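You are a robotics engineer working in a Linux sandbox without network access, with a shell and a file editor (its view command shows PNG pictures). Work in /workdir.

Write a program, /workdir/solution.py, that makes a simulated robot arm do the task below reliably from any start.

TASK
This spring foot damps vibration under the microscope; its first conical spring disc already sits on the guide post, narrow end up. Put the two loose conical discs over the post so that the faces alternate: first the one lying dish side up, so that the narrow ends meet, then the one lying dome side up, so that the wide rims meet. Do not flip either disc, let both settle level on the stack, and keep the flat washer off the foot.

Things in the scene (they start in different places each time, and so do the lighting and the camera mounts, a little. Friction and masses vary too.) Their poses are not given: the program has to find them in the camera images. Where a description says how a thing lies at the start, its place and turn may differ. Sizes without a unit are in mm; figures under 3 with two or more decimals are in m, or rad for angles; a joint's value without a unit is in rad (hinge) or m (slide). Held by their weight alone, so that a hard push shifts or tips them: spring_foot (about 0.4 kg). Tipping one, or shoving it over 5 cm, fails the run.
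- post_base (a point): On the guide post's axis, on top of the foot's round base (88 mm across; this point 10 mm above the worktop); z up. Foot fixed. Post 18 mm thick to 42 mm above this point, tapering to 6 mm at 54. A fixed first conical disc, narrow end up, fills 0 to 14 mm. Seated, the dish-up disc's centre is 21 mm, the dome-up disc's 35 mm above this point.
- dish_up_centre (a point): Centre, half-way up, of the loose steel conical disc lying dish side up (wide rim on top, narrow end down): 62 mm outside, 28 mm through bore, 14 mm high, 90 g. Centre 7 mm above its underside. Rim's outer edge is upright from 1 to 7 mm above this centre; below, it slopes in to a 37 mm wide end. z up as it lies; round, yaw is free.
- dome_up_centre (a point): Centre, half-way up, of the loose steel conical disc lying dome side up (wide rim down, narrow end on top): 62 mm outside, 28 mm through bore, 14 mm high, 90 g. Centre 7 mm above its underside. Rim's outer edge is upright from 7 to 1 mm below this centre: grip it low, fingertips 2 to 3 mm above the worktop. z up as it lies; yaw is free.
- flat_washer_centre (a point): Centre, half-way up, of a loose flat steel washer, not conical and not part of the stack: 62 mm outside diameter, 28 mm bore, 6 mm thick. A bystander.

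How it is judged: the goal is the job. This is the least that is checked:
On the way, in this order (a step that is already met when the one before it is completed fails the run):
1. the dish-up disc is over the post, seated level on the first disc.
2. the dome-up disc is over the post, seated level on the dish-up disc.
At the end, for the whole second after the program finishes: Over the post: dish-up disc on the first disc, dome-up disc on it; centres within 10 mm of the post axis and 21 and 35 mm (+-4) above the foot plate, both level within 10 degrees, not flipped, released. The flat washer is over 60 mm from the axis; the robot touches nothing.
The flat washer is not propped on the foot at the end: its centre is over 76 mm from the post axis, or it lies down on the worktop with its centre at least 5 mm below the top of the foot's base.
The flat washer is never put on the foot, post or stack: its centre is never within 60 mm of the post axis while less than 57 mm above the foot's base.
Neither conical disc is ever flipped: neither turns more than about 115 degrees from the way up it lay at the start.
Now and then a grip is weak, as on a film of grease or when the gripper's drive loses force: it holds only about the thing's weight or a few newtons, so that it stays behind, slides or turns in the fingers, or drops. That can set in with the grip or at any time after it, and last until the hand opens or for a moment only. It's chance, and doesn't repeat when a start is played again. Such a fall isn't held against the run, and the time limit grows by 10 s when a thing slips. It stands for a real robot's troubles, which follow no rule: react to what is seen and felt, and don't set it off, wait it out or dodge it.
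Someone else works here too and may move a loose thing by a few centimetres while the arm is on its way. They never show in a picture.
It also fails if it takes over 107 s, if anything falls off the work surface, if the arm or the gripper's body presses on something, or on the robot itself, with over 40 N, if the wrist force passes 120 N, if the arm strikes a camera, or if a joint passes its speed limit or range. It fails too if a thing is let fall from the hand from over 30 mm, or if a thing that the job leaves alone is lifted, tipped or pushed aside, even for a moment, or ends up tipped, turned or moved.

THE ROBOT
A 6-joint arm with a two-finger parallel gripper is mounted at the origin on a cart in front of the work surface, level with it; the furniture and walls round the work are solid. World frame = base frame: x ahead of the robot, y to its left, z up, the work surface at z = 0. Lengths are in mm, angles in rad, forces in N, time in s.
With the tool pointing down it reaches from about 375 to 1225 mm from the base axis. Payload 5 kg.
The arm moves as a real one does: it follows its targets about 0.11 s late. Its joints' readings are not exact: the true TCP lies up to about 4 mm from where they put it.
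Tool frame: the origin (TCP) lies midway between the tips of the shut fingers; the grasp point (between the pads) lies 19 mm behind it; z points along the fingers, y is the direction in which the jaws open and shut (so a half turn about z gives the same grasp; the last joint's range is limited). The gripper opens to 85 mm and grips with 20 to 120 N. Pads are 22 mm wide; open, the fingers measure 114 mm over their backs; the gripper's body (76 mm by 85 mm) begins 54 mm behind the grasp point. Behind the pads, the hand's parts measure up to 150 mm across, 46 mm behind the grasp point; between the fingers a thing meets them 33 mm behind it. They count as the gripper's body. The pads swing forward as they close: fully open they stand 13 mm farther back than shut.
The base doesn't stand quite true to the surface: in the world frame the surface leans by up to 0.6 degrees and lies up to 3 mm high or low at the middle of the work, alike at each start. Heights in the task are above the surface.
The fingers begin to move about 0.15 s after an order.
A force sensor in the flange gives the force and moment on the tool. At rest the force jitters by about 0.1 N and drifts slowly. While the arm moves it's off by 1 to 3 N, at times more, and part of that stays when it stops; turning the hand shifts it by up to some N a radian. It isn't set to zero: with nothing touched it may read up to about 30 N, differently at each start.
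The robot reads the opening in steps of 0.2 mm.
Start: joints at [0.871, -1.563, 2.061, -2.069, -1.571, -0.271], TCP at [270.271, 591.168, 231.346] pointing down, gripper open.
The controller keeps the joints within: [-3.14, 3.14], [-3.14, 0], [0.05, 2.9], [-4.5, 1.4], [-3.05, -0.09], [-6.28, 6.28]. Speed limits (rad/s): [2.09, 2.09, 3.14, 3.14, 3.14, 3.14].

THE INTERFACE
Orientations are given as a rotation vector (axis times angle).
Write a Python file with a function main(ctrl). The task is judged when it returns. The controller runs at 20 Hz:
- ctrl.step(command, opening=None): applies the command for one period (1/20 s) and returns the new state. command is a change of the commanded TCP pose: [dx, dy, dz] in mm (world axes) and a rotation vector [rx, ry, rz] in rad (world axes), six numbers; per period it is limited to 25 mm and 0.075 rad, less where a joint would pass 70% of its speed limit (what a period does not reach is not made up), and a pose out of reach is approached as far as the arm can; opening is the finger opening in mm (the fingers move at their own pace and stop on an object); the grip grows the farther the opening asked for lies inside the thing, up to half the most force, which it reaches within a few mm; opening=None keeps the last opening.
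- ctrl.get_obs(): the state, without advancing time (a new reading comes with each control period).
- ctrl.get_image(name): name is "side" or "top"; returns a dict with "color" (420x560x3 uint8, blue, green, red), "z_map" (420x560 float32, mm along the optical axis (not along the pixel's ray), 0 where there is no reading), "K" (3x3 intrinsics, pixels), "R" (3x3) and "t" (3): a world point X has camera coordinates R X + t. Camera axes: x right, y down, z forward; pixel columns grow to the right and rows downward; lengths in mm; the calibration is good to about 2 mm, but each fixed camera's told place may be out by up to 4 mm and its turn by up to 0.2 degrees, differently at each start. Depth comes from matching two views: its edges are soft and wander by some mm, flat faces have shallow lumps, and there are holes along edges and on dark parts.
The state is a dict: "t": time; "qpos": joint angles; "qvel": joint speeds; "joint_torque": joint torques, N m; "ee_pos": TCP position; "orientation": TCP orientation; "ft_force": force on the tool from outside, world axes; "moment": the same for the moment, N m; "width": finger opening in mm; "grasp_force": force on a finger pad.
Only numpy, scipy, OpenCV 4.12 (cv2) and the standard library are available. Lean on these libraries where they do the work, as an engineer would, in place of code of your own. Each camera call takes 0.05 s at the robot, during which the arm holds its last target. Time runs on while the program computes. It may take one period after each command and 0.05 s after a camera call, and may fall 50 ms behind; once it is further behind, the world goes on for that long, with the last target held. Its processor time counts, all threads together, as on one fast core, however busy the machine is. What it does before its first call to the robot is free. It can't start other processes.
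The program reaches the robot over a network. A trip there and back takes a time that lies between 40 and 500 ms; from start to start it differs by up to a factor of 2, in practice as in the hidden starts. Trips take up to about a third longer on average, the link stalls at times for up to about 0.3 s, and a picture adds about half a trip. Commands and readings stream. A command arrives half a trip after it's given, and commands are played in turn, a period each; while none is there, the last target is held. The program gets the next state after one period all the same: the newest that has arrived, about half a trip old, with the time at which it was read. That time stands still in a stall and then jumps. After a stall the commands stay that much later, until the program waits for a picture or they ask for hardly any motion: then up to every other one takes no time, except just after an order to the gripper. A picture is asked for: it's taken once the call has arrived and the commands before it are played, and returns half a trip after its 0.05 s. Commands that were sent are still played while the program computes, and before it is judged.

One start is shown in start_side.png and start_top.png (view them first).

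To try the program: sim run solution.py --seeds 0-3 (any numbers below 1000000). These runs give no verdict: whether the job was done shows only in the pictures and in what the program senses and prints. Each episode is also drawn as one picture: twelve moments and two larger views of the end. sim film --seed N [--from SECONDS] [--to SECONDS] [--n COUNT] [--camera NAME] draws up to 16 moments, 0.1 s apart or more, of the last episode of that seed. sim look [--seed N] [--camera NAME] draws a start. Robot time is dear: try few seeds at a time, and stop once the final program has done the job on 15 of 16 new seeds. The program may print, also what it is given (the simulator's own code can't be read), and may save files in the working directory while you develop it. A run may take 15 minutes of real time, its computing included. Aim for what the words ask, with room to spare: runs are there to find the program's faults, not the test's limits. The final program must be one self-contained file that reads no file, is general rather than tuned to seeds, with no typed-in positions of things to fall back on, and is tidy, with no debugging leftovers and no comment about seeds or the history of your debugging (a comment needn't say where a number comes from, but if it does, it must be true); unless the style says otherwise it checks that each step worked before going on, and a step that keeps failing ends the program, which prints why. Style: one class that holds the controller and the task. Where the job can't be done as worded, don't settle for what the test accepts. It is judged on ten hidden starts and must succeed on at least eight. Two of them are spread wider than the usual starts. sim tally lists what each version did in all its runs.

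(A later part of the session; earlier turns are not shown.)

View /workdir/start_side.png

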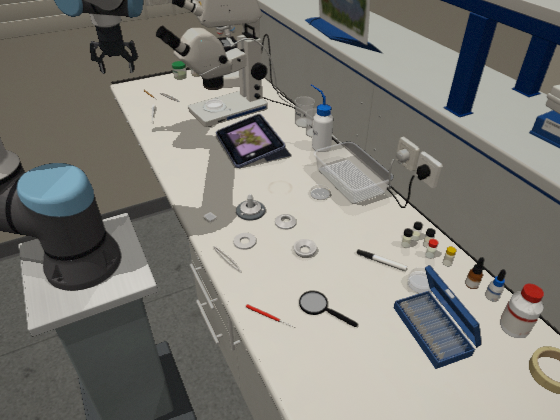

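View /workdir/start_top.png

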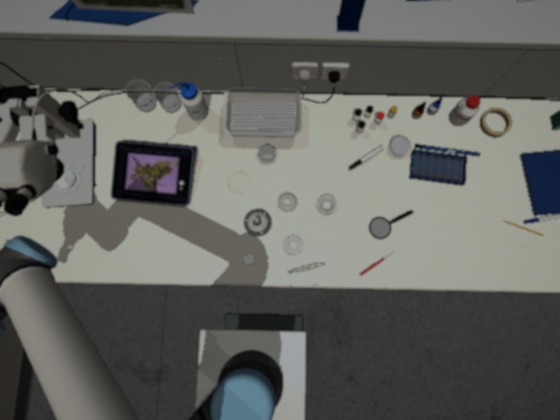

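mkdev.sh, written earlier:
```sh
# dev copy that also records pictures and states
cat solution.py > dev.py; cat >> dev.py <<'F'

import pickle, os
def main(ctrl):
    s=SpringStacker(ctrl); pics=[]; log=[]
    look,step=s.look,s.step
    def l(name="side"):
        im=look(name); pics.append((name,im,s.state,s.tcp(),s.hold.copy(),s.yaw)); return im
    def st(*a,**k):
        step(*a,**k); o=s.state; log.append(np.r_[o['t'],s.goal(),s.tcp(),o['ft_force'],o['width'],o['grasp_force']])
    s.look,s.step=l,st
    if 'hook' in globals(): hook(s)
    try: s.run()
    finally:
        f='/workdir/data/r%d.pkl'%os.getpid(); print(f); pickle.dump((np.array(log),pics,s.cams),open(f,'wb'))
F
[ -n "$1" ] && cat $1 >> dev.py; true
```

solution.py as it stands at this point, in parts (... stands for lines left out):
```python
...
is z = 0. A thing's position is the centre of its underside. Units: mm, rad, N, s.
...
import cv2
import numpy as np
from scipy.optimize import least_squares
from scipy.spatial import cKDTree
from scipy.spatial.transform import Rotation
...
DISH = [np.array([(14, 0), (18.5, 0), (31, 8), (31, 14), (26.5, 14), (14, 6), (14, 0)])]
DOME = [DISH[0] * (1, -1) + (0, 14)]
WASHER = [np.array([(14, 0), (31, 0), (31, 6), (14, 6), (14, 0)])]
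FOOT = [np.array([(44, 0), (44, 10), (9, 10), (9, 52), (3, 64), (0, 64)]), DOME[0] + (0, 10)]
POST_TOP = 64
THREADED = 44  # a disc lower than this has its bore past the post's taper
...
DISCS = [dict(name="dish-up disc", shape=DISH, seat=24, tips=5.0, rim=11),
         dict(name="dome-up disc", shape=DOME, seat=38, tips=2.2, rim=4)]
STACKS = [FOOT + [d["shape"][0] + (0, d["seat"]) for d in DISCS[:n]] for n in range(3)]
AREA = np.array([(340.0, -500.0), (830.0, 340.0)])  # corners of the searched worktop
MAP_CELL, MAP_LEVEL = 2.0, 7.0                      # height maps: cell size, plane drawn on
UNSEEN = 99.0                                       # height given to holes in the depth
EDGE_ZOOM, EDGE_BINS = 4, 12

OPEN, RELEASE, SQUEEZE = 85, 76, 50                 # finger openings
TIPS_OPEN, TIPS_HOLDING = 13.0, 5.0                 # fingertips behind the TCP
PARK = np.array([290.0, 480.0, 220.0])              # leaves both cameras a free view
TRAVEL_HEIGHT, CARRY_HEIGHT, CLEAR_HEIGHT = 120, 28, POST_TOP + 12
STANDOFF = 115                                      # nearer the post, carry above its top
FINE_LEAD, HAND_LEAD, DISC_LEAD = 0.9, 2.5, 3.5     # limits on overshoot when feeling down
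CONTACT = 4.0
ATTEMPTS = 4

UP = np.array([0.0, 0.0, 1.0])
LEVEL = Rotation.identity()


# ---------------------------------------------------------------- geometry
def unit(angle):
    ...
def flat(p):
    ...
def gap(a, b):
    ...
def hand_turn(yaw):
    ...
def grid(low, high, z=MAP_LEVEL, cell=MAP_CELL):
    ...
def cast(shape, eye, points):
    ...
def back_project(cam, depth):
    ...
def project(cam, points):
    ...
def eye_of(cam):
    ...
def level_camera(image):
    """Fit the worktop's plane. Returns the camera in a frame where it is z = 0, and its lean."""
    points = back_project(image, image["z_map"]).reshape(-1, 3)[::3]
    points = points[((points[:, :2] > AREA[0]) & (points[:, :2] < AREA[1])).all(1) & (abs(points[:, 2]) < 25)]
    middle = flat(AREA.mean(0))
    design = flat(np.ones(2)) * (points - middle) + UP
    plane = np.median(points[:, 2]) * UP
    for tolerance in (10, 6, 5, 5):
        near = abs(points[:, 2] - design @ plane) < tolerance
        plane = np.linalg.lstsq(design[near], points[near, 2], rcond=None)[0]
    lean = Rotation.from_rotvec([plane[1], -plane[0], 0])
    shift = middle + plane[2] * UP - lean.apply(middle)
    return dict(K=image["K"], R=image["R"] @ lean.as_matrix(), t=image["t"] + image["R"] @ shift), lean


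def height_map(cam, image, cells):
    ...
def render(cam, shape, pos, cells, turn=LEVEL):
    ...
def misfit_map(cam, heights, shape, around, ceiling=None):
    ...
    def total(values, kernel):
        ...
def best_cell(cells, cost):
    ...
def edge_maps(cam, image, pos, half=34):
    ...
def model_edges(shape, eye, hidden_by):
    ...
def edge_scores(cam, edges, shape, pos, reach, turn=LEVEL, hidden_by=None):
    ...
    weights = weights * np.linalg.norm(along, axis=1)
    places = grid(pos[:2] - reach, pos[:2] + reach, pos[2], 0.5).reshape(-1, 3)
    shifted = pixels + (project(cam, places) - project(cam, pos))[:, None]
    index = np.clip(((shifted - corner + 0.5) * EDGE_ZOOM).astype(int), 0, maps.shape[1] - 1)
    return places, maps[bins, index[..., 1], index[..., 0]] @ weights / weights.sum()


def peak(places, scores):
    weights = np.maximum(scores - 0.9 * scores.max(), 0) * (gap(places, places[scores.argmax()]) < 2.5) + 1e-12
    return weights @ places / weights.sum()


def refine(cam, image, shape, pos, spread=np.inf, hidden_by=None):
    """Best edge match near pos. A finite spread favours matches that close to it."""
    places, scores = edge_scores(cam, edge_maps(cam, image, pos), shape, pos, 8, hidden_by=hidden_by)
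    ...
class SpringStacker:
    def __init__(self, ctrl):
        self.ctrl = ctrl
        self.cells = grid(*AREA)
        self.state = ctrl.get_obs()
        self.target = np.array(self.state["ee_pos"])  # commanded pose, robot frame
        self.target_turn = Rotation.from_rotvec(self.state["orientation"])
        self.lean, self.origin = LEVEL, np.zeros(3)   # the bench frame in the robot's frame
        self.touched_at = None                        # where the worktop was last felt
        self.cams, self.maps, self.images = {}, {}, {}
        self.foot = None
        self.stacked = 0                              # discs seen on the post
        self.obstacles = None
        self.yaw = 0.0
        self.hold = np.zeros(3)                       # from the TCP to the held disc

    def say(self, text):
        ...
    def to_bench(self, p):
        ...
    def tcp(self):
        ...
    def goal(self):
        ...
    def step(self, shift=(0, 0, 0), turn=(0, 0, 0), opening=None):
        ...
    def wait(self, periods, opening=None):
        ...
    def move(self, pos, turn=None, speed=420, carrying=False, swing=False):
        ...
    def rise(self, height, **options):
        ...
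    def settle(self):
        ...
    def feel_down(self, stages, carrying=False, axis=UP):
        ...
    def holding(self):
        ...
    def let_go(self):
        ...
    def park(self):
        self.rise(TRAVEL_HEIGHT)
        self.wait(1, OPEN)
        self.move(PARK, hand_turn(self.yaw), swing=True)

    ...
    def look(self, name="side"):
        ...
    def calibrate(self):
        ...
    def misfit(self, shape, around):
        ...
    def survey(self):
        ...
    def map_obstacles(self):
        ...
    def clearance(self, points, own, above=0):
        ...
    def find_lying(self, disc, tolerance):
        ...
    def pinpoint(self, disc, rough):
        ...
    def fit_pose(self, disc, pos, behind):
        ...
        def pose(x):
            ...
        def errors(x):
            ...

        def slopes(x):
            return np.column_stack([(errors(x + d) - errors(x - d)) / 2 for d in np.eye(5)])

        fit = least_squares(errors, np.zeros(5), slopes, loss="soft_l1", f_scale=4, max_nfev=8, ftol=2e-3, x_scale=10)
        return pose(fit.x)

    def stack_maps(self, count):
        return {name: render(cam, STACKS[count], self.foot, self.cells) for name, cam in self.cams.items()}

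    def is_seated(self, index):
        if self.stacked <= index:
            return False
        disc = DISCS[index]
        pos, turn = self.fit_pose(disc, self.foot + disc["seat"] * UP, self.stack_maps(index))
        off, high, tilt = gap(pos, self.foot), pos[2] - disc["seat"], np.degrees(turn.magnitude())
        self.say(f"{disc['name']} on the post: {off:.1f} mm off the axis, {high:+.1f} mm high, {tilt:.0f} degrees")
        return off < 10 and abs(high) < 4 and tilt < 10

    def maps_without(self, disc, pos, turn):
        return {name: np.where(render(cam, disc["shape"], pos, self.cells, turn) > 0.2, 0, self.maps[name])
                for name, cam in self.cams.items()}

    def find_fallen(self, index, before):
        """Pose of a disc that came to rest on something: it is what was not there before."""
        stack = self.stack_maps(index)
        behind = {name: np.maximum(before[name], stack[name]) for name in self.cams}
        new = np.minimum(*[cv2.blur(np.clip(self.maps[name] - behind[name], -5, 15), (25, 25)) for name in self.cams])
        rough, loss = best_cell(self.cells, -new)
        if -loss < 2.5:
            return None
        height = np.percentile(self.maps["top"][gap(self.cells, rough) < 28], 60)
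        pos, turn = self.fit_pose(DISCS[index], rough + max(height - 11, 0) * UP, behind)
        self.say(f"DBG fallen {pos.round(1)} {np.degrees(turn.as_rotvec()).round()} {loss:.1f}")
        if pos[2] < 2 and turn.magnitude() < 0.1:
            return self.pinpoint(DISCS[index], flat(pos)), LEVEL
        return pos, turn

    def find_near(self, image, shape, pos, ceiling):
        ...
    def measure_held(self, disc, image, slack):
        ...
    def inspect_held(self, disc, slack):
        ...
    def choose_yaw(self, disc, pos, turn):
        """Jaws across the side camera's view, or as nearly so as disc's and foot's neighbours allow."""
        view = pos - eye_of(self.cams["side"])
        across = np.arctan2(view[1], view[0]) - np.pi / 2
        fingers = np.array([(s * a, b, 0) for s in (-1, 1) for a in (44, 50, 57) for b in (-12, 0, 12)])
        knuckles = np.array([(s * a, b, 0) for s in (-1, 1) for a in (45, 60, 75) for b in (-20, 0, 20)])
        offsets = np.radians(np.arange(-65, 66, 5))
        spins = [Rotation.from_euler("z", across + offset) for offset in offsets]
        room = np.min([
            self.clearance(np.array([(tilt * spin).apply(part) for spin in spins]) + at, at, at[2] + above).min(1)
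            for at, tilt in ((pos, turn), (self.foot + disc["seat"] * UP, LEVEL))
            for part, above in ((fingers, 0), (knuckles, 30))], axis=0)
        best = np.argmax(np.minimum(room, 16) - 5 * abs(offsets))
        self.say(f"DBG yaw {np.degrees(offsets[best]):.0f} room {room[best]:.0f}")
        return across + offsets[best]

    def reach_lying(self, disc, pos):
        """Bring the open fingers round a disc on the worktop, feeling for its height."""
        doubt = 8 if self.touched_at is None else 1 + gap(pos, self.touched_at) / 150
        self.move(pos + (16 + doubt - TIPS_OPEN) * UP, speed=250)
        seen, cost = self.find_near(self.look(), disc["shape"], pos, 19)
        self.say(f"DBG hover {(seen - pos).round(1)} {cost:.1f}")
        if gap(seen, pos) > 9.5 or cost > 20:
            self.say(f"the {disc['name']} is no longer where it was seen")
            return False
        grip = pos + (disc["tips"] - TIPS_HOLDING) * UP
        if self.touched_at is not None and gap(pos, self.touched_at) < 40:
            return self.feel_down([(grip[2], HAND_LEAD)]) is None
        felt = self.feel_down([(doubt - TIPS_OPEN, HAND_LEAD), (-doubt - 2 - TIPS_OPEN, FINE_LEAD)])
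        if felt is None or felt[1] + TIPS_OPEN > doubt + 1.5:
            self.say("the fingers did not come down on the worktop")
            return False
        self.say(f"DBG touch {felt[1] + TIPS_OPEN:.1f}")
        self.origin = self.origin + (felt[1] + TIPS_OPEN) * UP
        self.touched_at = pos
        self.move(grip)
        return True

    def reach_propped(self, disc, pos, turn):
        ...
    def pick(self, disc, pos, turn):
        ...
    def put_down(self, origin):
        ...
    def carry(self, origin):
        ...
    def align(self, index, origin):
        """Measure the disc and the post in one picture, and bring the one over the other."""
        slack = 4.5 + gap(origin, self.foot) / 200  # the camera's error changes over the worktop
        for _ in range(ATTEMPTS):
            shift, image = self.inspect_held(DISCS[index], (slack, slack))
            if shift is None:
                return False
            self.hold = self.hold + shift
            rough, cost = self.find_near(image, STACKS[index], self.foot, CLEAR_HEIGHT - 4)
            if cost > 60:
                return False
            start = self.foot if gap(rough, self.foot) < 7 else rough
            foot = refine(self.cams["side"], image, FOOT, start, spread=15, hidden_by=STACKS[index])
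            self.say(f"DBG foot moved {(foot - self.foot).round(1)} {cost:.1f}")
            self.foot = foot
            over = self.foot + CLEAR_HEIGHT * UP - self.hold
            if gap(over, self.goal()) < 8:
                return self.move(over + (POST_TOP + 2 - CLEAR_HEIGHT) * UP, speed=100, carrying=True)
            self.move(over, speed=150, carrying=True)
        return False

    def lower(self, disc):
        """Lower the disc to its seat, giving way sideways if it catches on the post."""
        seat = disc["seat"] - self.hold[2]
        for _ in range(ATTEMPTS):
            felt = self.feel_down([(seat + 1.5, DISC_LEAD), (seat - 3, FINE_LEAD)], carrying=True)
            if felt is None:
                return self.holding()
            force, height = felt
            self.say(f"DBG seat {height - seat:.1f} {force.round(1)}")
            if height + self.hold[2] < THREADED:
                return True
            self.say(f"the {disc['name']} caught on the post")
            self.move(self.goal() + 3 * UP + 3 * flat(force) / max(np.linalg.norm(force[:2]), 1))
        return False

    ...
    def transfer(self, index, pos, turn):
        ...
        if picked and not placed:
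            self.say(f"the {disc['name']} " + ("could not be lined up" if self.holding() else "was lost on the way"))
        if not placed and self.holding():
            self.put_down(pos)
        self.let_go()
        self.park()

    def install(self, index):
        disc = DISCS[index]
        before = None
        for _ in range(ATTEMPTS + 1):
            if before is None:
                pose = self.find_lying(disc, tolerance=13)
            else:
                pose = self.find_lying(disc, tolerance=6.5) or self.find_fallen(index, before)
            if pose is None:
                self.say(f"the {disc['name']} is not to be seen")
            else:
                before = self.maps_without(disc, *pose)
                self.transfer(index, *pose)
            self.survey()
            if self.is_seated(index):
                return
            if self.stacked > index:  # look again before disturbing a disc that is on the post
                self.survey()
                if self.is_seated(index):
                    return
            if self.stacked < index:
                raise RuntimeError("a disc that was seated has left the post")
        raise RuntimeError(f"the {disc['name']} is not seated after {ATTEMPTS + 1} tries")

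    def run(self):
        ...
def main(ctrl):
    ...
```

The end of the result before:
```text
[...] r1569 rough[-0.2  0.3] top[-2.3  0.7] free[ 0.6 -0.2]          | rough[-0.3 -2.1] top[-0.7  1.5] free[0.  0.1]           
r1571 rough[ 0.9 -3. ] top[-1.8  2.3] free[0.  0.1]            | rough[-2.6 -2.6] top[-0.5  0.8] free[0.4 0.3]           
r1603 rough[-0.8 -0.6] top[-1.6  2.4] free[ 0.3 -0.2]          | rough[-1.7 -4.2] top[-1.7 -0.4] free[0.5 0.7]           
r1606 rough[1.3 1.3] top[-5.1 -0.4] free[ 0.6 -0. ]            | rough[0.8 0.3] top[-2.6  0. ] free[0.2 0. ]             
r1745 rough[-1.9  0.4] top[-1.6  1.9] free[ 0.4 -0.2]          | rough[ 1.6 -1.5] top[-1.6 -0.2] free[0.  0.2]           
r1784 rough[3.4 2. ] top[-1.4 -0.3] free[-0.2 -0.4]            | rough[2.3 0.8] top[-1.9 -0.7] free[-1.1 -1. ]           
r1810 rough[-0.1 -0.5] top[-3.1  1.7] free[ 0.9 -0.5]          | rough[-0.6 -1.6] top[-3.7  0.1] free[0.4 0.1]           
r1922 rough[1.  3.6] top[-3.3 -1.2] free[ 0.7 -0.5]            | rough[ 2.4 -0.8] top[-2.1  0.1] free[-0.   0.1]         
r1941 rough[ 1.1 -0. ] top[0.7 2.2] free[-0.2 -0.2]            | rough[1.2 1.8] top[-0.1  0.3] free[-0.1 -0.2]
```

```bash
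cd /workdir; sh mkdev.sh; sim run dev.py --seeds 13-16
```

```text
seed 13: ran (76.89 s, 1.63 s of it while the program computed)
  peaks (forces smoothed over 0.04 s; joint_speed as a share of its limit): {'wrist_N': 33.55, 'joint_speed': 0.41}; upsets: ['disc_dish_up was moved 32 mm at 4.7 s']
  printed:
      2.2 s  DBG foot [607.7  89.9   0. ] [7.8, 56.2, 148.6]
      2.2 s  DBG lying [466.  40.   0.] 3.6 rival [8.522257]
      2.2 s  DBG yaw 0 room 20
      6.5 s  DBG hover [-16. -26.   0.] 4.4
      6.5 s  the dish-up disc is no longer where it was seen
     11.6 s  DBG foot [607.7  90.    0. ] [6.7, 53.6, 144.7]
     11.6 s  DBG lying [450.  10.   0.] 3.3 rival [13.649593]
     11.6 s  DBG yaw -5 room 17
     15.6 s  DBG hover [4. 2. 0.] 2.9
     22.5 s  DBG touch 3.9
     25.4 s  DBG hold 0.52 rival 0.48 u -1.6 v 1.2 w 60.2 f 27
     28.9 s  DBG hold 0.60 rival 0.44 u -0.9 v -0.3 w 60.2 f 27
     28.9 s  DBG foot moved [ 0.3 -0.1  0. ] 7.5
     45.2 s  DBG foot [607.8  90.3   0. ] [50.5, 10.5, 46.0]
     45.2 s  dish-up disc on the post: 2.7 mm off the axis, +1.8 mm high, 5 degrees
     45.2 s  DBG lying [ 584. -262.    0.] 2.6 rival [10.726674]
     45.2 s  DBG yaw 10 room 18
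     50.2 s  DBG hover [ 2. -2.  0.] 3.8
     55.9 s  DBG touch 0.4
     58.5 s  DBG hold 0.46 rival 0.40 u 0.1 v -0.5 w 57.9 f 64
     63.0 s  DBG hold 0.62 rival 0.58 u -0.8 v -2.2 w 57.9 f 64
     63.0 s  DBG foot moved [0.4 0.3 0. ] 6.8
     69.6 s  DBG seat 0.3 [-0.5 -0.1  4.6]
     75.3 s  DBG foot [607.8  90.7   0. ] [132.0, 40.5, 12.5]
     75.3 s  dome-up disc on the post: 2.6 mm off the axis, +1.8 mm high, 3 degrees
     75.3 s  done: both discs are seated
    /workdir/data/r2042.pkl
seed 14: ran (63.13 s, 1.38 s of it while the program computed)
  peaks (forces smoothed over 0.04 s; joint_speed as a share of its limit): {'wrist_N': 30.41, 'joint_speed': 0.36}
  printed:
      1.9 s  DBG foot [608.    3.1   0. ] [4.7, 56.6, 154.0]
      1.9 s  DBG lying [ 556. -344.    0.] 3.9 rival [8.711446]
      1.9 s  DBG yaw 0 room 40
      7.5 s  DBG hover [2. 2. 0.] 3.3
     13.7 s  DBG touch 4.1
     16.4 s  DBG hold 0.54 rival 0.44 u -4.6 v -0.3 w 58.8 f 64
     20.9 s  DBG hold 0.52 rival 0.42 u -0.3 v -3.2 w 58.8 f 64
     20.9 s  DBG foot moved [0.2 0.  0. ] 5.8
     29.1 s  DBG seat 0.3 [-1.1  0.1  7.6]
     34.8 s  DBG foot [608.4   3.9   0. ] [52.0, 6.3, 43.4]
     34.8 s  dish-up disc on the post: 0.6 mm off the axis, +0.6 mm high, 2 degrees
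     34.8 s  DBG lying [550. -94.   0.] 3.4 rival [7.7428503]
     34.8 s  DBG yaw 0 room 40
     39.2 s  DBG hover [-2.  2.  0.] 5.6
     44.7 s  DBG touch -0.0
     47.9 s  DBG hold 0.39 rival 0.41 u 0.0 v -1.1 w 57.9 f 64
     49.9 s  DBG hold 0.57 rival 0.45 u -0.8 v -2.2 w 57.9 f 64
     49.9 s  DBG foot moved [0.2 0.1 0. ] 7.3
     55.7 s  DBG seat 0.7 [-0.4  0.4  4.8]
     61.3 s  DBG foot [608.4   3.7   0. ] [149.6, 39.0, 6.5]
     61.3 s  dome-up disc on the post: 2.4 mm off the axis, -0.3 mm high, 5 degrees
     61.3 s  done: both discs are seated
    /workdir/data/r2040.pkl
seed 15: ran (64.28 s, 1.6 s of it while the program computed)
  peaks (forces smoothed over 0.04 s; joint_speed as a share of its limit): {'wrist_N': 47.59, 'joint_speed': 0.44}
  printed:
      2.0 s  DBG foot [474.4  61.6   0. ] [3.7, 46.8, 136.5]
      2.0 s  DBG lying [ 488. -292.    0.] 4.0 rival [9.460768]
      2.0 s  DBG yaw 0 room 41
      7.8 s  DBG hover [-2.  0.  0.] 4.0
     14.5 s  DBG touch 4.1
     17.1 s  DBG hold 0.58 rival 0.47 u -4.4 v 0.1 w 58.8 f 64
     21.4 s  DBG hold 0.68 rival 0.54 u 0.0 v -1.6 w 58.8 f 64
     21.4 s  DBG foot moved [ 0.1 -0.2  0. ] 4.6
     29.9 s  DBG seat -0.0 [-1.1  0.   5.2]
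     35.4 s  DBG foot [474.7  62.6   0. ] [61.0, 4.0, 35.6]
     35.4 s  dish-up disc on the post: 2.1 mm off the axis, +1.4 mm high, 5 degrees
     35.4 s  DBG lying [ 412. -156.    0.] 3.9 rival [9.067307]
     35.4 s  DBG yaw 0 room 19
     40.0 s  DBG hover [-2. -2.  0.] 4.4
     45.5 s  DBG touch -0.4
     48.2 s  DBG hold 0.63 rival 0.48 u 0.9 v -0.4 w 57.9 f 64
     51.6 s  DBG hold 0.63 rival 0.57 u -0.5 v -2.0 w 57.9 f 64
     51.6 s  DBG foot moved [0.3 0.3 0. ] 2.9
     57.3 s  DBG seat 0.7 [-1.3  0.5  5.1]
     62.5 s  DBG foot [474.5  62.4   0. ] [157.6, 41.6, 6.6]
     62.5 s  dome-up disc on the post: 3.5 mm off the axis, +0.6 mm high, 5 degrees
     62.5 s  done: both discs are seated
    /workdir/data/r2046.pkl
seed 16: ran (81.33 s, 1.99 s of it while the program computed)
  peaks (forces smoothed over 0.04 s; joint_speed as a share of its limit): {'wrist_N': 47.71, 'joint_speed': 0.42}; upsets: ['disc_dish_up was moved 20 mm at 5.3 s']
  printed:
      2.6 s  DBG foot [432.4 198.4   0. ] [5.5, 52.4, 143.0]
      2.6 s  DBG lying [448. -70.   0.] 4.2 rival [9.551277]
      2.6 s  DBG yaw 0 room 45
      7.3 s  DBG hover [18. -4.  0.] 3.9
      7.3 s  the dish-up disc is no longer where it was seen
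     13.3 s  DBG foot [432.4 198.5   0. ] [6.8, 55.8, 146.0]
     13.3 s  DBG lying [468. -76.   0.] 5.3 rival [9.942327]
     13.3 s  DBG yaw 0 room 62
     18.0 s  DBG hover [0. 0. 0.] 5.1
     25.6 s  DBG touch 4.0
     28.4 s  DBG hold 0.52 rival 0.45 u -2.2 v 0.0 w 58.8 f 64
     32.4 s  DBG hold 0.56 rival 0.53 u 1.2 v -3.5 w 58.8 f 64
     32.4 s  DBG foot moved [-0.  -0.2  0. ] 14.5
     42.2 s  DBG seat 0.7 [-0.9 -0.1  4.5]
     47.9 s  DBG foot [432.1 198.9   0. ] [54.2, 9.1, 37.3]
     47.9 s  dish-up disc on the post: 1.1 mm off the axis, +1.2 mm high, 3 degrees
     47.9 s  DBG lying [ 666. -138.    0.] 4.3 rival [8.498469]
     47.9 s  DBG yaw 10 room 18
     52.8 s  DBG hover [2. 0. 0.] 3.5
     59.1 s  DBG touch 0.2
     61.9 s  DBG hold 0.58 rival 0.42 u -0.4 v -1.0 w 57.9 f 64
     66.8 s  DBG hold 0.63 rival 0.61 u 1.0 v -4.9 w 57.9 f 64
     66.8 s  DBG foot moved [0.4 0.4 0. ] 11.8
     74.0 s  DBG seat 0.6 [-0.5 -0.   4.1]
     79.6 s  DBG foot [432.1 198.9   0. ] [134.0, 41.0, 8.5]
     79.6 s  dome-up disc on the post: 1.5 mm off the axis, -0.2 mm high, 2 degrees
     79.6 s  done: both discs are seated
    /workdir/data/r2044.pkl
seed 13 drawn, picture: /workdir/pics/film_24_13.png
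seed 14 drawn, picture: /workdir/pics/film_24_14.png
seed 15 drawn, picture: /workdir/pics/film_24_15.png
seed 16 drawn, picture: /workdir/pics/film_24_16.png
4 run
```

```bash
cd /workdir; python3 -c "
import pickle,numpy as np
np.set_printoptions(suppress=True,precision=2,linewidth=200)
log=pickle.load(open('data/r2042.pkl','rb'))[0]
k=(log[:,0]>34.5)&(log[:,0]<41);print(log[k][::3][:,[0,3,6,7,8,9,10,11]])"
```

View /workdir/pics/film_24_16.png

```text
[[ 34.51  34.82  38.17  -3.53  28.72   7.36  60.16  27.49]
 [ 34.67  34.36  37.44  -3.14  28.89   7.3   60.16  27.49]
 [ 34.81  33.33  36.5   -3.18  28.55   7.14  60.16  27.49]
 [ 34.97  32.04  35.14  -2.94  28.86   7.15  60.16  27.49]
 [ 35.12  31.06  34.31  -2.53  29.03   7.1   60.16  27.49]
 [ 35.23  30.26  33.65  -2.97  28.87   7.14  60.16  27.49]
 [ 35.41  29.25  32.31  -2.69  28.45   7.19  60.16  27.49]
 [ 35.57  27.92  31.17  -2.61  29.07   7.74  60.16  27.49]
 [ 35.73  27.07  30.33  -2.81  28.93   7.44  60.16  27.49]
 [ 35.81  26.69  29.93  -2.54  28.72   7.6   60.16  27.49]
 [ 35.99  26.17  28.3   -2.57  27.89   6.97  60.16  27.49]
 [ 36.12  26.17  27.47  -2.32  28.1    7.42  60.16  27.49]
 [ 36.31  25.92  26.69  -2.34  28.64   7.36  60.16  27.49]
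 [ 36.48  25.49  26.15  -2.23  28.75   6.71  60.16  27.49]
 [ 36.58  25.21  26.1   -2.39  28.56   6.63  60.16  27.49]
 [ 36.77  25.13  25.92  -2.41  28.46   6.9   60.16  27.49]
 [ 36.92  24.75  25.51  -2.37  28.86   6.69  60.16  27.49]
 [ 37.05  24.34  25.19  -2.86  28.45   6.91  60.16  27.49]
 [ 37.22  24.25  25.07  -2.77  28.55   7.1   60.16  27.49]
 [ 37.37  23.97  24.76  -3.1   28.64   7.16  60.16  27.49]
 [ 37.49  23.67  24.51  -3.46  28.88  10.46  60.38  27.82]
 [ 37.67  23.51  24.38  -3.3   28.85  10.73  60.38  27.48]
 [ 37.82  23.36  24.17  -3.45  28.89  10.86  60.38  27.48]
 [ 37.96  23.07  23.9   -3.37  29.01  10.99  60.38  27.49]
 [ 38.12  22.88  23.7   -3.57  28.77  10.87  60.38  27.49]
 [ 38.26  22.73  23.57  -3.24  28.84  11.08  60.38  27.49]
 [ 38.41  22.51  23.32  -3.18  28.6   10.66  60.38  27.49]
 [ 38.56  22.27  23.11  -2.88  28.63  10.97  60.38  27.49]
 [ 38.69  22.09  22.96  -2.8   28.74  11.02  60.38  27.49]
 [ 38.87  21.92  22.74  -2.7   28.64  10.92  60.38  27.49]
 [ 39.02  21.68  22.5   -2.6   28.55  11.08  60.38  27.49]
 [ 39.15  21.67  22.33  -2.84  28.45  10.92  60.38  27.49]
 [ 39.31  21.67  22.15  -2.99  28.32  11.3   60.38  27.49]
 [ 39.37  21.67  22.06  -3.11  28.58  11.02  60.38  27.49]
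 [ 39.62  21.67  21.85  -3.07  28.37  11.31  60.38  27.48]
 [ 39.77  21.67  21.85  -3.    28.22  11.31  60.38  27.48]
 [ 39.91  21.67  21.86  -2.91  28.32  11.13  60.38  27.48]
 [ 40.04  21.67  21.85  -3.1   28.33  11.17  60.38  27.48]
 [ 40.22  21.67  21.69  -2.96  28.53   8.45  74.15   0.  ]
 [ 40.35  34.03  21.67  -2.76  28.46   8.34  75.92   0.  ]
 [ 40.5   64.91  21.67  -2.82  28.29   8.28  75.92   0.  ]
 [ 40.66  98.76  22.25  -2.54  28.22   7.27  75.92   0.  ]
 [ 40.8  118.57  32.34  -2.92  28.15   5.7   75.92   0.  ]
 [ 40.94 120.16  56.91  -0.54  28.14   7.98  75.92   0.  ]]
```

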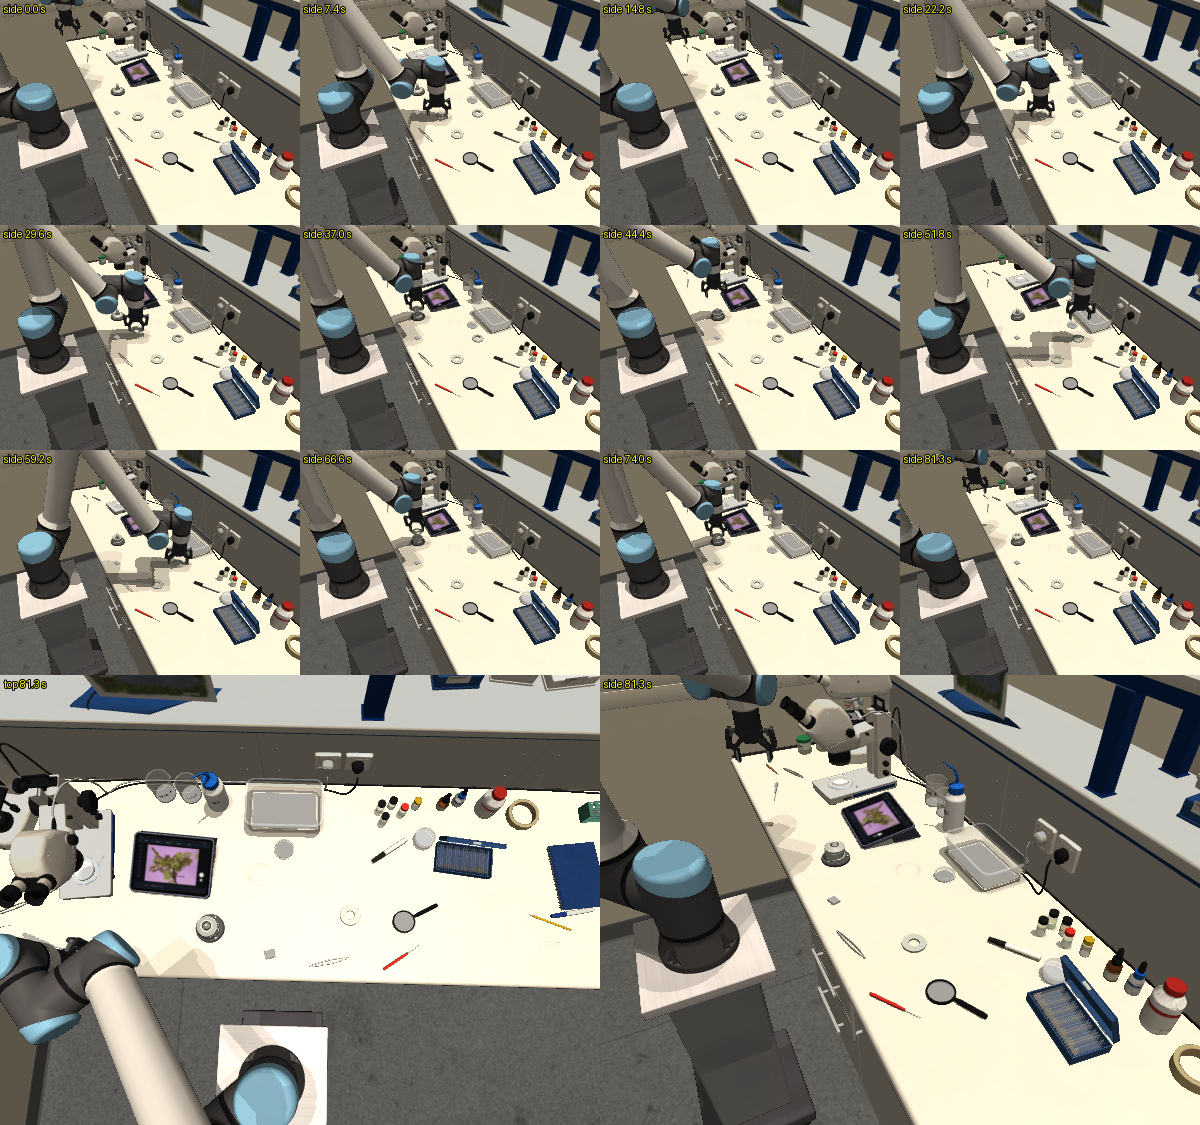

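```bash
cd /workdir; cp solution.py dbg_version.py; python3 - <<'E'
s=open('solution.py').read()
def rep(a,b):
    global s
    assert s.count(a)==1,a
    s=s.replace(a,b)
s=''.join(l for l in s.splitlines(True) if 'DBG' not in l)
rep('''        grip = pos + (disc["tips"] - TIPS_HOLDING) * UP
        if self.touched_at is not None and gap(pos, self.touched_at) < 40:
            return self.feel_down([(grip[2], HAND_LEAD)]) is None
''','')
rep('''        if felt is None or felt[1] + TIPS_OPEN > doubt + 1.5:
            self.say("the fingers did not come down on the worktop")
            return False
''','''        if felt is None:
            self.say("the worktop is not at the expected height")
            self.touched_at = None
            return False
        if felt[1] + TIPS_OPEN > doubt + 1.5:
            self.say("the fingers came down on something")
            return False
''')
rep('''        self.move(grip)
        return True''','''        self.move(pos + (disc["tips"] - TIPS_HOLDING) * UP)
        return True''')
rep("4.5 + gap(origin, self.foot) / 200","4.5 + gap(origin, self.foot) / 150")
rep('''design = flat(np.ones(2)) * (points - middle) + UP''','''design = np.c_[(points - middle)[:, :2], np.ones(len(points))]''')
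rep('''        rough, loss = best_cell(self.cells, -new)
        if -loss < 2.5:
            return None
''','''        if new.max() < 2.5:
            return None
        rough = best_cell(self.cells, -new)[0]
''')
rep('''        """Jaws across the side camera's view, or as nearly so as disc's and foot's neighbours allow."""''','''        """Jaws across the side camera's view, as nearly as the room at the disc and the foot allows."""''')
rep('''    def is_seated(self, index):
''','''    def is_seated(self, index):
        """Whether the last survey shows the disc over the post, level and at its height."""
''')
rep('''    def stack_maps(self, count):
''','''    def stack_maps(self, count):
        """The height maps that the foot would give with count discs added."""
''')
rep('''    def maps_without(self, disc, pos, turn):
''','''    def maps_without(self, disc, pos, turn):
        """The last survey's height maps with the disc rubbed out."""
''')
rep('''    def install(self, index):
''','''    def install(self, index):
        """Fetch a disc from wherever it is, until it is seen to be seated."""
''')
rep('''def peak(places, scores):
''','''def peak(places, scores):
    """Centre of the highest peak of the scores."""
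''')
rep("        for _ in range(ATTEMPTS + 1):\n","        for _ in range(ATTEMPTS):\n")
rep("{ATTEMPTS + 1} tries","{ATTEMPTS} tries")
rep("ATTEMPTS = 4","ATTEMPTS = 5")
rep("CONTACT = 4.0\n","CONTACT = 4.0                                       # change of force that counts as a touch\n")
rep('''        self.foot = None
''','''        self.foot = None
''')
rep("        self.yaw = 0.0\n","        self.yaw = 0.0                                # direction in which the jaws open\n")
rep('''        self.move(PARK, hand_turn(self.yaw), swing=True)''','''        self.move(PARK, hand_turn(self.yaw), swing=True)''')
open('solution.py','w').write(s)
E
sed -n '/^class/,$p' solution.py; python3 -m pyflakes solution.py 2>&1 | head; awk 'length>120' solution.py
```

```text
class SpringStacker:
    def __init__(self, ctrl):
        self.ctrl = ctrl
        self.cells = grid(*AREA)
        self.state = ctrl.get_obs()
        self.target = np.array(self.state["ee_pos"])  # commanded pose, robot frame
        self.target_turn = Rotation.from_rotvec(self.state["orientation"])
        self.lean, self.origin = LEVEL, np.zeros(3)   # the bench frame in the robot's frame
        self.touched_at = None                        # where the worktop was last felt
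        self.cams, self.maps, self.images = {}, {}, {}
        self.foot = None
        self.stacked = 0                              # discs seen on the post
        self.obstacles = None
        self.yaw = 0.0                                # direction in which the jaws open
        self.hold = np.zeros(3)                       # from the TCP to the held disc

    def say(self, text):
        print(f"{self.state['t']:5.1f} s  {text}")

    # ------------------------------------------------------------ motion

    def to_bench(self, p):
        return self.lean.inv().apply(p - self.origin)

    def tcp(self):
        return self.to_bench(self.state["ee_pos"])

    def goal(self):
        return self.to_bench(self.target)

    def step(self, shift=(0, 0, 0), turn=(0, 0, 0), opening=None):
        self.state = self.ctrl.step(np.r_[shift, turn].astype(float), opening)
        self.target = self.target + shift
        self.target_turn = Rotation.from_rotvec(turn) * self.target_turn

    def wait(self, periods, opening=None):
        for _ in range(periods):
            self.step(opening=opening)

    def move(self, pos, turn=None, speed=420, carrying=False, swing=False):
        """Move with a smooth start and stop, straight or swinging round the robot's base.

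        When carrying, the loss of the disc ends the move, and False is returned.
        """
        start, end = self.target, self.lean.apply(pos) + self.origin
        spin = np.zeros(3) if turn is None else (self.lean * turn * self.target_turn.inv()).as_rotvec()
        length = np.linalg.norm(end - start)
        periods = int(max(10 * np.pi * length / speed, 1.2 * np.sqrt(length), np.linalg.norm(spin) / 0.032)) + 2
        shares = (1 - np.cos(np.linspace(0, np.pi, periods + 1))) / 2
        path = start + np.outer(shares, end - start)
        if swing:
            first, last = complex(*start[:2]), complex(*end[:2])
            spiral = first * (last / first) ** shares
            path[:, 0], path[:, 1] = spiral.real, spiral.imag
        for point, share in zip(path[1:], np.diff(shares)):
            if carrying and not self.holding():
                return False
            self.step(point - self.target, share * spin)
        return True

    def rise(self, height, **options):
        goal = self.goal()
        return self.move(goal + max(height - goal[2], 0) * UP, **options)

    def settle(self):
        """Wait until the arm is at its target; failing that, take where it is for the target."""
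        for _ in range(50):
            self.step()
            if np.linalg.norm(self.state["ee_pos"] - self.target) < 0.25:
                return
        self.target = np.array(self.state["ee_pos"])

    def feel_down(self, stages, carrying=False, axis=UP):
        """Go down through (TCP height, lead) stages until something is felt.

        The target never runs more than lead ahead of the last reading, which bounds the
        force however late the readings are. Returns the force felt and the height at
        which it set in, with the arm eased back to there, or None if there was none.
        """
        self.settle()
        rest = np.array(self.state["ft_force"])
        for height, lead in stages:
            for _ in range(400):
                force, now = self.state["ft_force"] - rest, self.tcp()
                if np.linalg.norm(force) > CONTACT:
                    self.step(self.lean.apply(axis) * (now[2] - self.goal()[2]))
                    return force, now[2]
                if carrying and not self.holding():
                    return None
                left, ahead = self.goal()[2] - height, now[2] - self.goal()[2]
                if left < 0.01 and (ahead < 0.2 or height > stages[-1][0]):
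                    break
                self.step(-self.lean.apply(axis) * np.clip(min(left, lead - ahead), 0, lead / 6))
                rest += 0.02 * force
        return None

    def holding(self):
        return 55 < self.state["width"] < 66

    def let_go(self):
        self.wait(4, RELEASE)
        for _ in range(40):
            if self.state["width"] > RELEASE - 2:
                return
            self.step()
        raise RuntimeError("the gripper does not open")

    def park(self):
        self.rise(TRAVEL_HEIGHT)
        self.wait(1, OPEN)
        self.move(PARK, hand_turn(self.yaw), swing=True)

    # ------------------------------------------------------------ seeing

    def look(self, name="side"):
        image = self.ctrl.get_image(name)
        self.state = self.ctrl.get_obs()
        return image

    def calibrate(self):
        """Level both cameras and make them agree on the foot. The arm trusts both alike."""
        leans, feet = [], {}
        for name, frames in self.images.items():
            cam, lean = level_camera(frames[0])
            heights = np.mean([height_map(cam, frame, self.cells) for frame in frames], 0)
            rough = best_cell(self.cells, misfit_map(cam, heights, FOOT, AREA.mean(0)))[0]
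            self.cams[name], feet[name] = cam, refine(cam, frames[0], FOOT, rough)
            leans.append(lean)
        disagreement = feet["top"] - feet["side"]
        if np.linalg.norm(disagreement) > 25:
            raise RuntimeError("the cameras do not agree on where the foot is")
        self.cams["top"]["t"] = self.cams["top"]["t"] + self.cams["top"]["R"] @ disagreement
        self.lean = Rotation.concatenate(leans).mean()
        middle = flat(AREA.mean(0))
        self.origin = middle - self.lean.apply(middle) + disagreement / 2
        self.foot = feet["side"]

    def misfit(self, shape, around):
        """Misfit in both cameras, whose depth edges may wander a little apart."""
        side, top = (misfit_map(self.cams[n], self.maps[n], shape, around) for n in ("side", "top"))
        return (side + cv2.erode(top, np.ones((5, 5)))) / 2

    def survey(self):
        """With the arm out of the way: map the worktop, find the foot and count its discs."""
        self.images = {name: [self.look(name) for _ in range(2)] for name in ("side", "top")}
        if not self.cams:
            self.calibrate()
        self.maps = {name: np.mean([height_map(self.cams[name], f, self.cells) for f in frames], 0)
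                     for name, frames in self.images.items()}
        far = 1e4 * (gap(self.cells, self.foot) > 70)
        fits = [best_cell(self.cells, self.misfit(stack, self.foot) + far) for stack in STACKS]
        self.stacked = int(np.argmin([cost for _, cost in fits]))
        rough, cost = fits[self.stacked]
        if cost > 150:
            raise RuntimeError("the foot is not to be seen")
        self.foot = refine(self.cams["side"], self.images["side"][-1], FOOT, rough, hidden_by=STACKS[self.stacked])
        self.map_obstacles()

    def map_obstacles(self):
        """Points on everything that stands on the worktop."""
        side, top = (cv2.GaussianBlur(self.maps[name], (0, 0), 1.5) for name in ("side", "top"))
        height = np.where(top < 8, (top + np.minimum(side, top + 6)) / 2, top)
        solid = cv2.morphologyEx(np.uint8(height > 2.5), cv2.MORPH_OPEN, np.ones((2, 2))) > 0
        cells, height = self.cells[solid], height[solid]
        eye = eye_of(self.cams["top"])
        self.obstacles = cells + (eye - cells) * ((height - MAP_LEVEL) / (eye[2] - MAP_LEVEL))[:, None]

    def clearance(self, points, own, above=0):
        """Distance from points to the nearest thing higher than above, other than the disc at own."""
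        height = self.obstacles[:, 2]
        blurred_radius = np.where(height < 6, 51, 40)
        others = self.obstacles[(gap(self.obstacles, own) > blurred_radius) & (height > above)]
        return cKDTree(others[:, :2]).query(points[..., :2], distance_upper_bound=100)[0]

    def find_lying(self, disc, tolerance):
        """Pose of the disc if it lies flat on the worktop, else None."""
        middle = AREA.mean(0)
        rivals = [cv2.erode(self.misfit(shape, middle), np.ones((5, 5)))
                  for shape in (DISH, DOME, WASHER) if shape is not disc["shape"]]
        own = self.misfit(disc["shape"], middle)
        rough, cost = best_cell(self.cells, np.where(own < np.minimum(*rivals), own, 1e4))
        if cost > tolerance:
            return None
        return self.pinpoint(disc, rough), LEVEL

    def pinpoint(self, disc, rough):
        """From the side, a shadow can pass for a disc's edge, so the top view guides that fit."""
        from_top = refine(self.cams["top"], self.images["top"][-1], disc["shape"], rough, spread=15)
        return refine(self.cams["side"], self.images["side"][-1], disc["shape"], (from_top + rough) / 2, spread=7)

    def fit_pose(self, disc, pos, behind):
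        """Fit position and tilt to the height maps; behind holds the maps without the disc."""
        window = tuple(slice(max(i - 40, 0), i + 41) for i in np.round((pos[:2] - AREA[0]) / MAP_CELL).astype(int))

        def pose(x):
            return pos + x[:3], Rotation.from_rotvec([x[3] / 31, x[4] / 31, 0])

        def errors(x):
            at, turn = pose(x)
            return np.concatenate([
                (np.maximum(render(cam, disc["shape"], at, self.cells[window], turn), behind[name][window])
                 - self.maps[name][window]).ravel() for name, cam in self.cams.items()])

        def slopes(x):
            return np.column_stack([(errors(x + d) - errors(x - d)) / 2 for d in np.eye(5)])

        fit = least_squares(errors, np.zeros(5), slopes, loss="soft_l1", f_scale=4, max_nfev=8, ftol=2e-3, x_scale=10)
        return pose(fit.x)

    def stack_maps(self, count):
        """The height maps that the foot would give with count discs added."""
        return {name: render(cam, STACKS[count], self.foot, self.cells) for name, cam in self.cams.items()}

    def is_seated(self, index):
        """Whether the last survey shows the disc over the post, level and at its height."""
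        if self.stacked <= index:
            return False
        disc = DISCS[index]
        pos, turn = self.fit_pose(disc, self.foot + disc["seat"] * UP, self.stack_maps(index))
        off, high, tilt = gap(pos, self.foot), pos[2] - disc["seat"], np.degrees(turn.magnitude())
        self.say(f"{disc['name']} on the post: {off:.1f} mm off the axis, {high:+.1f} mm high, {tilt:.0f} degrees")
        return off < 10 and abs(high) < 4 and tilt < 10

    def maps_without(self, disc, pos, turn):
        """The last survey's height maps with the disc rubbed out."""
        return {name: np.where(render(cam, disc["shape"], pos, self.cells, turn) > 0.2, 0, self.maps[name])
                for name, cam in self.cams.items()}

    def find_fallen(self, index, before):
        """Pose of a disc that came to rest on something: it is what was not there before."""
        stack = self.stack_maps(index)
        behind = {name: np.maximum(before[name], stack[name]) for name in self.cams}
        new = np.minimum(*[cv2.blur(np.clip(self.maps[name] - behind[name], -5, 15), (25, 25)) for name in self.cams])
        if new.max() < 2.5:
            return None
        rough = best_cell(self.cells, -new)[0]
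        height = np.percentile(self.maps["top"][gap(self.cells, rough) < 28], 60)
        pos, turn = self.fit_pose(DISCS[index], rough + max(height - 11, 0) * UP, behind)
        if pos[2] < 2 and turn.magnitude() < 0.1:
            return self.pinpoint(DISCS[index], flat(pos)), LEVEL
        return pos, turn

    def find_near(self, image, shape, pos, ceiling):
        """Look for a shape around pos, past the hand. Returns a rough position and its misfit."""
        cam = self.cams["side"]
        cells = grid(pos[:2] - 110, pos[:2] + 110)
        cost = misfit_map(cam, height_map(cam, image, cells), shape, pos, ceiling)
        return best_cell(cells, cost + 1e4 * (gap(cells, pos) > 55))

    def measure_held(self, disc, image, slack):
        """How far the held disc is from where it is expected; None if it has slid or turned.

        slack: how much of that may be the camera's doing, along and across the jaws.
        """
        cam, jaws = self.cams["side"], unit(self.yaw)
        expected = self.tcp() + self.hold
        edges = edge_maps(cam, image, expected)
        places, scores = edge_scores(cam, edges, disc["shape"], expected, 15)
        stray = abs((places - expected) @ np.c_[jaws, np.cross(UP, jaws)]) / slack
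        near = (stray < 1).all(1)
        rival = scores[~near].max()
        for angle in (-0.6, -0.45, -0.3, 0.3, 0.45, 0.6):
            turn = Rotation.from_rotvec(angle * jaws)
            turned = expected + disc["rim"] * (UP - turn.apply(UP))
            rival = max(rival, edge_scores(cam, edges, disc["shape"], turned, 8, turn)[1].max())
        shift = peak(places, near * scores * np.exp(-0.2 * (stray ** 2).sum(1))) - expected
        return shift if scores[near].max() > max(0.88 * rival, 0.2) else None

    def inspect_held(self, disc, slack):
        """Measure the held disc, if need be again from higher up, against another background.

        Returns the measurement (None if the disc has slipped) and the picture.
        """
        for lift in (0, 30):
            self.move(self.goal() + lift * UP, speed=120)
            self.wait(3)
            image = self.look()
            if not self.holding():
                break
            shift = self.measure_held(disc, image, slack)
            if shift is not None:
                return shift, image
        return None, image

    # ------------------------------------------------------------ picking

    def choose_yaw(self, disc, pos, turn):
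        """Jaws across the side camera's view, as nearly as the room at the disc and the foot allows."""
        view = pos - eye_of(self.cams["side"])
        across = np.arctan2(view[1], view[0]) - np.pi / 2
        fingers = np.array([(s * a, b, 0) for s in (-1, 1) for a in (44, 50, 57) for b in (-12, 0, 12)])
        knuckles = np.array([(s * a, b, 0) for s in (-1, 1) for a in (45, 60, 75) for b in (-20, 0, 20)])
        offsets = np.radians(np.arange(-65, 66, 5))
        spins = [Rotation.from_euler("z", across + offset) for offset in offsets]
        room = np.min([
            self.clearance(np.array([(tilt * spin).apply(part) for spin in spins]) + at, at, at[2] + above).min(1)
            for at, tilt in ((pos, turn), (self.foot + disc["seat"] * UP, LEVEL))
            for part, above in ((fingers, 0), (knuckles, 30))], axis=0)
        best = np.argmax(np.minimum(room, 16) - 5 * abs(offsets))
        return across + offsets[best]

    def reach_lying(self, disc, pos):
        """Bring the open fingers round a disc on the worktop, feeling for its height."""
        doubt = 8 if self.touched_at is None else 1 + gap(pos, self.touched_at) / 150
        self.move(pos + (16 + doubt - TIPS_OPEN) * UP, speed=250)
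        seen, cost = self.find_near(self.look(), disc["shape"], pos, 19)
        if gap(seen, pos) > 9.5 or cost > 20:
            self.say(f"the {disc['name']} is no longer where it was seen")
            return False
        felt = self.feel_down([(doubt - TIPS_OPEN, HAND_LEAD), (-doubt - 2 - TIPS_OPEN, FINE_LEAD)])
        if felt is None:
            self.say("the worktop is not at the expected height")
            self.touched_at = None
            return False
        if felt[1] + TIPS_OPEN > doubt + 1.5:
            self.say("the fingers came down on something")
            return False
        self.origin = self.origin + (felt[1] + TIPS_OPEN) * UP
        self.touched_at = pos
        self.move(pos + (disc["tips"] - TIPS_HOLDING) * UP)
        return True

    def reach_propped(self, disc, pos, turn):
        """Bring the open fingers round a disc that rests on something, along its own axis."""
        axis = turn.apply(UP)
        grip = pos + (disc["tips"] - TIPS_HOLDING) * axis
        self.move(grip + 60 * axis, turn * hand_turn(self.yaw), speed=250)
        self.move(grip + 12 * axis, speed=150)
        felt = self.feel_down([(grip[2], HAND_LEAD)], axis=axis)
        if felt is not None:
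            self.move(self.goal() + 6 * axis)
        return felt is None

    def pick(self, disc, pos, turn):
        """Grip the disc and lift it. True once it is seen to sit properly in the fingers."""
        self.yaw = self.choose_yaw(disc, pos, turn)
        self.wait(1, OPEN)
        self.rise(TRAVEL_HEIGHT)
        self.move(flat(pos) + TRAVEL_HEIGHT * UP, hand_turn(self.yaw), swing=True)
        lying = pos[2] == 0
        if not (self.reach_lying(disc, pos) if lying else self.reach_propped(disc, pos, turn)):
            return False
        for opening in np.linspace(OPEN - 10, SQUEEZE, 10):
            self.step(opening=opening)
        for _ in range(25):
            self.step()
            if self.state["grasp_force"] > 45:
                break
        self.wait(2)
        if not self.holding():
            self.say(f"the fingers missed the {disc['name']}")
            return False
        self.hold = (-self.tcp()[2] if lying else TIPS_HOLDING - disc["tips"]) * UP
        height = CARRY_HEIGHT if lying and gap(pos, self.foot) > STANDOFF else CLEAR_HEIGHT + 20 * (not lying)
        self.rise(height - self.hold[2], speed=120)
        self.move(self.goal(), hand_turn(self.yaw))
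        shift, _ = self.inspect_held(disc, slack=(12, 4.5 if lying else 7))
        if shift is None:
            self.say(f"the {disc['name']} slipped as it was lifted")
            return False
        if self.state["grasp_force"] < 20:
            self.say(f"the grip on the {disc['name']} is weak")
            return False
        # The jaws centre the disc, so what offset is seen along them is the camera's error.
        self.origin = self.origin - (shift @ unit(self.yaw)) * unit(self.yaw)
        return True

    def put_down(self, origin):
        """Set a badly held disc back where it lay or, if it was propped up, on a free spot."""
        spot = origin
        if origin[2] != 0:
            spots = self.cells[::4, ::4].reshape(-1, 3)
            crowding = np.maximum(60 - self.clearance(spots, origin), 0) + np.maximum(100 - gap(spots, self.foot), 0)
            spot = flat(spots[np.argmin(10 * crowding + gap(spots, origin) + gap(spots, AREA.mean(0)) / 2)])
        if gap(spot, self.goal()) > 10:
            self.rise(CLEAR_HEIGHT + 15, speed=150)
        if self.move(spot + self.goal()[2] * UP, speed=250, carrying=True):
            self.move(spot + (18 - self.hold[2]) * UP, speed=100, carrying=True)
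            self.feel_down([(-self.hold[2], DISC_LEAD)], carrying=True)

    # ------------------------------------------------------------ placing

    def carry(self, origin):
        """Carry the disc low and over free worktop to the foot, then up and over the post."""
        if gap(origin, self.foot) > STANDOFF:
            bearing = np.arctan2(*(origin - self.foot)[1::-1])
            offsets = np.radians(np.arange(-50, 51, 10))
            stops = np.array([self.foot + STANDOFF * unit(bearing + offset) for offset in offsets])
            routes = np.linspace(flat(origin), stops, 20)
            risk = sum(weight * np.maximum(reach - self.clearance(routes, origin, above), 0).mean(0)
                       for above, reach, weight in ((0, 45, 1), (20, 60, 10)))
            stop = stops[np.argmin(risk + 0.05 * gap(stops, origin))]
            if not self.move(stop + CARRY_HEIGHT * UP - self.hold, speed=220, carrying=True):
                return False
        return (self.rise(CLEAR_HEIGHT - self.hold[2], speed=150, carrying=True)
                and self.move(self.foot + CLEAR_HEIGHT * UP - self.hold, speed=180, carrying=True))

    def align(self, index, origin):
        """Measure the disc and the post in one picture, and bring the one over the other."""
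        slack = 4.5 + gap(origin, self.foot) / 150  # the camera's error changes over the worktop
        for _ in range(ATTEMPTS):
            shift, image = self.inspect_held(DISCS[index], (slack, slack))
            if shift is None:
                return False
            self.hold = self.hold + shift
            rough, cost = self.find_near(image, STACKS[index], self.foot, CLEAR_HEIGHT - 4)
            if cost > 60:
                return False
            start = self.foot if gap(rough, self.foot) < 7 else rough
            foot = refine(self.cams["side"], image, FOOT, start, spread=15, hidden_by=STACKS[index])
            self.foot = foot
            over = self.foot + CLEAR_HEIGHT * UP - self.hold
            if gap(over, self.goal()) < 8:
                return self.move(over + (POST_TOP + 2 - CLEAR_HEIGHT) * UP, speed=100, carrying=True)
            self.move(over, speed=150, carrying=True)
        return False

    def lower(self, disc):
        """Lower the disc to its seat, giving way sideways if it catches on the post."""
        seat = disc["seat"] - self.hold[2]
        for _ in range(ATTEMPTS):
            felt = self.feel_down([(seat + 1.5, DISC_LEAD), (seat - 3, FINE_LEAD)], carrying=True)
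            if felt is None:
                return self.holding()
            force, height = felt
            if height + self.hold[2] < THREADED:
                return True
            self.say(f"the {disc['name']} caught on the post")
            self.move(self.goal() + 3 * UP + 3 * flat(force) / max(np.linalg.norm(force[:2]), 1))
        return False

    # ------------------------------------------------------------ the job

    def transfer(self, index, pos, turn):
        """One try at bringing a disc to its seat. Ends with the hand empty and parked."""
        disc = DISCS[index]
        picked = self.pick(disc, pos, turn)
        placed = picked and self.carry(pos) and self.align(index, pos) and self.lower(disc)
        if picked and not placed:
            self.say(f"the {disc['name']} " + ("could not be lined up" if self.holding() else "was lost on the way"))
        if not placed and self.holding():
            self.put_down(pos)
        self.let_go()
        self.park()

    def install(self, index):
        """Fetch a disc from wherever it is, until it is seen to be seated."""
        disc = DISCS[index]
        before = None
        for _ in range(ATTEMPTS):
            if before is None:
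                pose = self.find_lying(disc, tolerance=13)
            else:
                pose = self.find_lying(disc, tolerance=6.5) or self.find_fallen(index, before)
            if pose is None:
                self.say(f"the {disc['name']} is not to be seen")
            else:
                before = self.maps_without(disc, *pose)
                self.transfer(index, *pose)
            self.survey()
            if self.is_seated(index):
                return
            if self.stacked > index:  # look again before disturbing a disc that is on the post
                self.survey()
                if self.is_seated(index):
                    return
            if self.stacked < index:
                raise RuntimeError("a disc that was seated has left the post")
        raise RuntimeError(f"the {disc['name']} is not seated after {ATTEMPTS} tries")

    def run(self):
        try:
            self.survey()
            for index in range(len(DISCS)):
                self.install(index)
            self.say("done: both discs are seated")
        except RuntimeError as reason:
            self.say(f"stopped: {reason}")


def main(ctrl):
    SpringStacker(ctrl).run()
```

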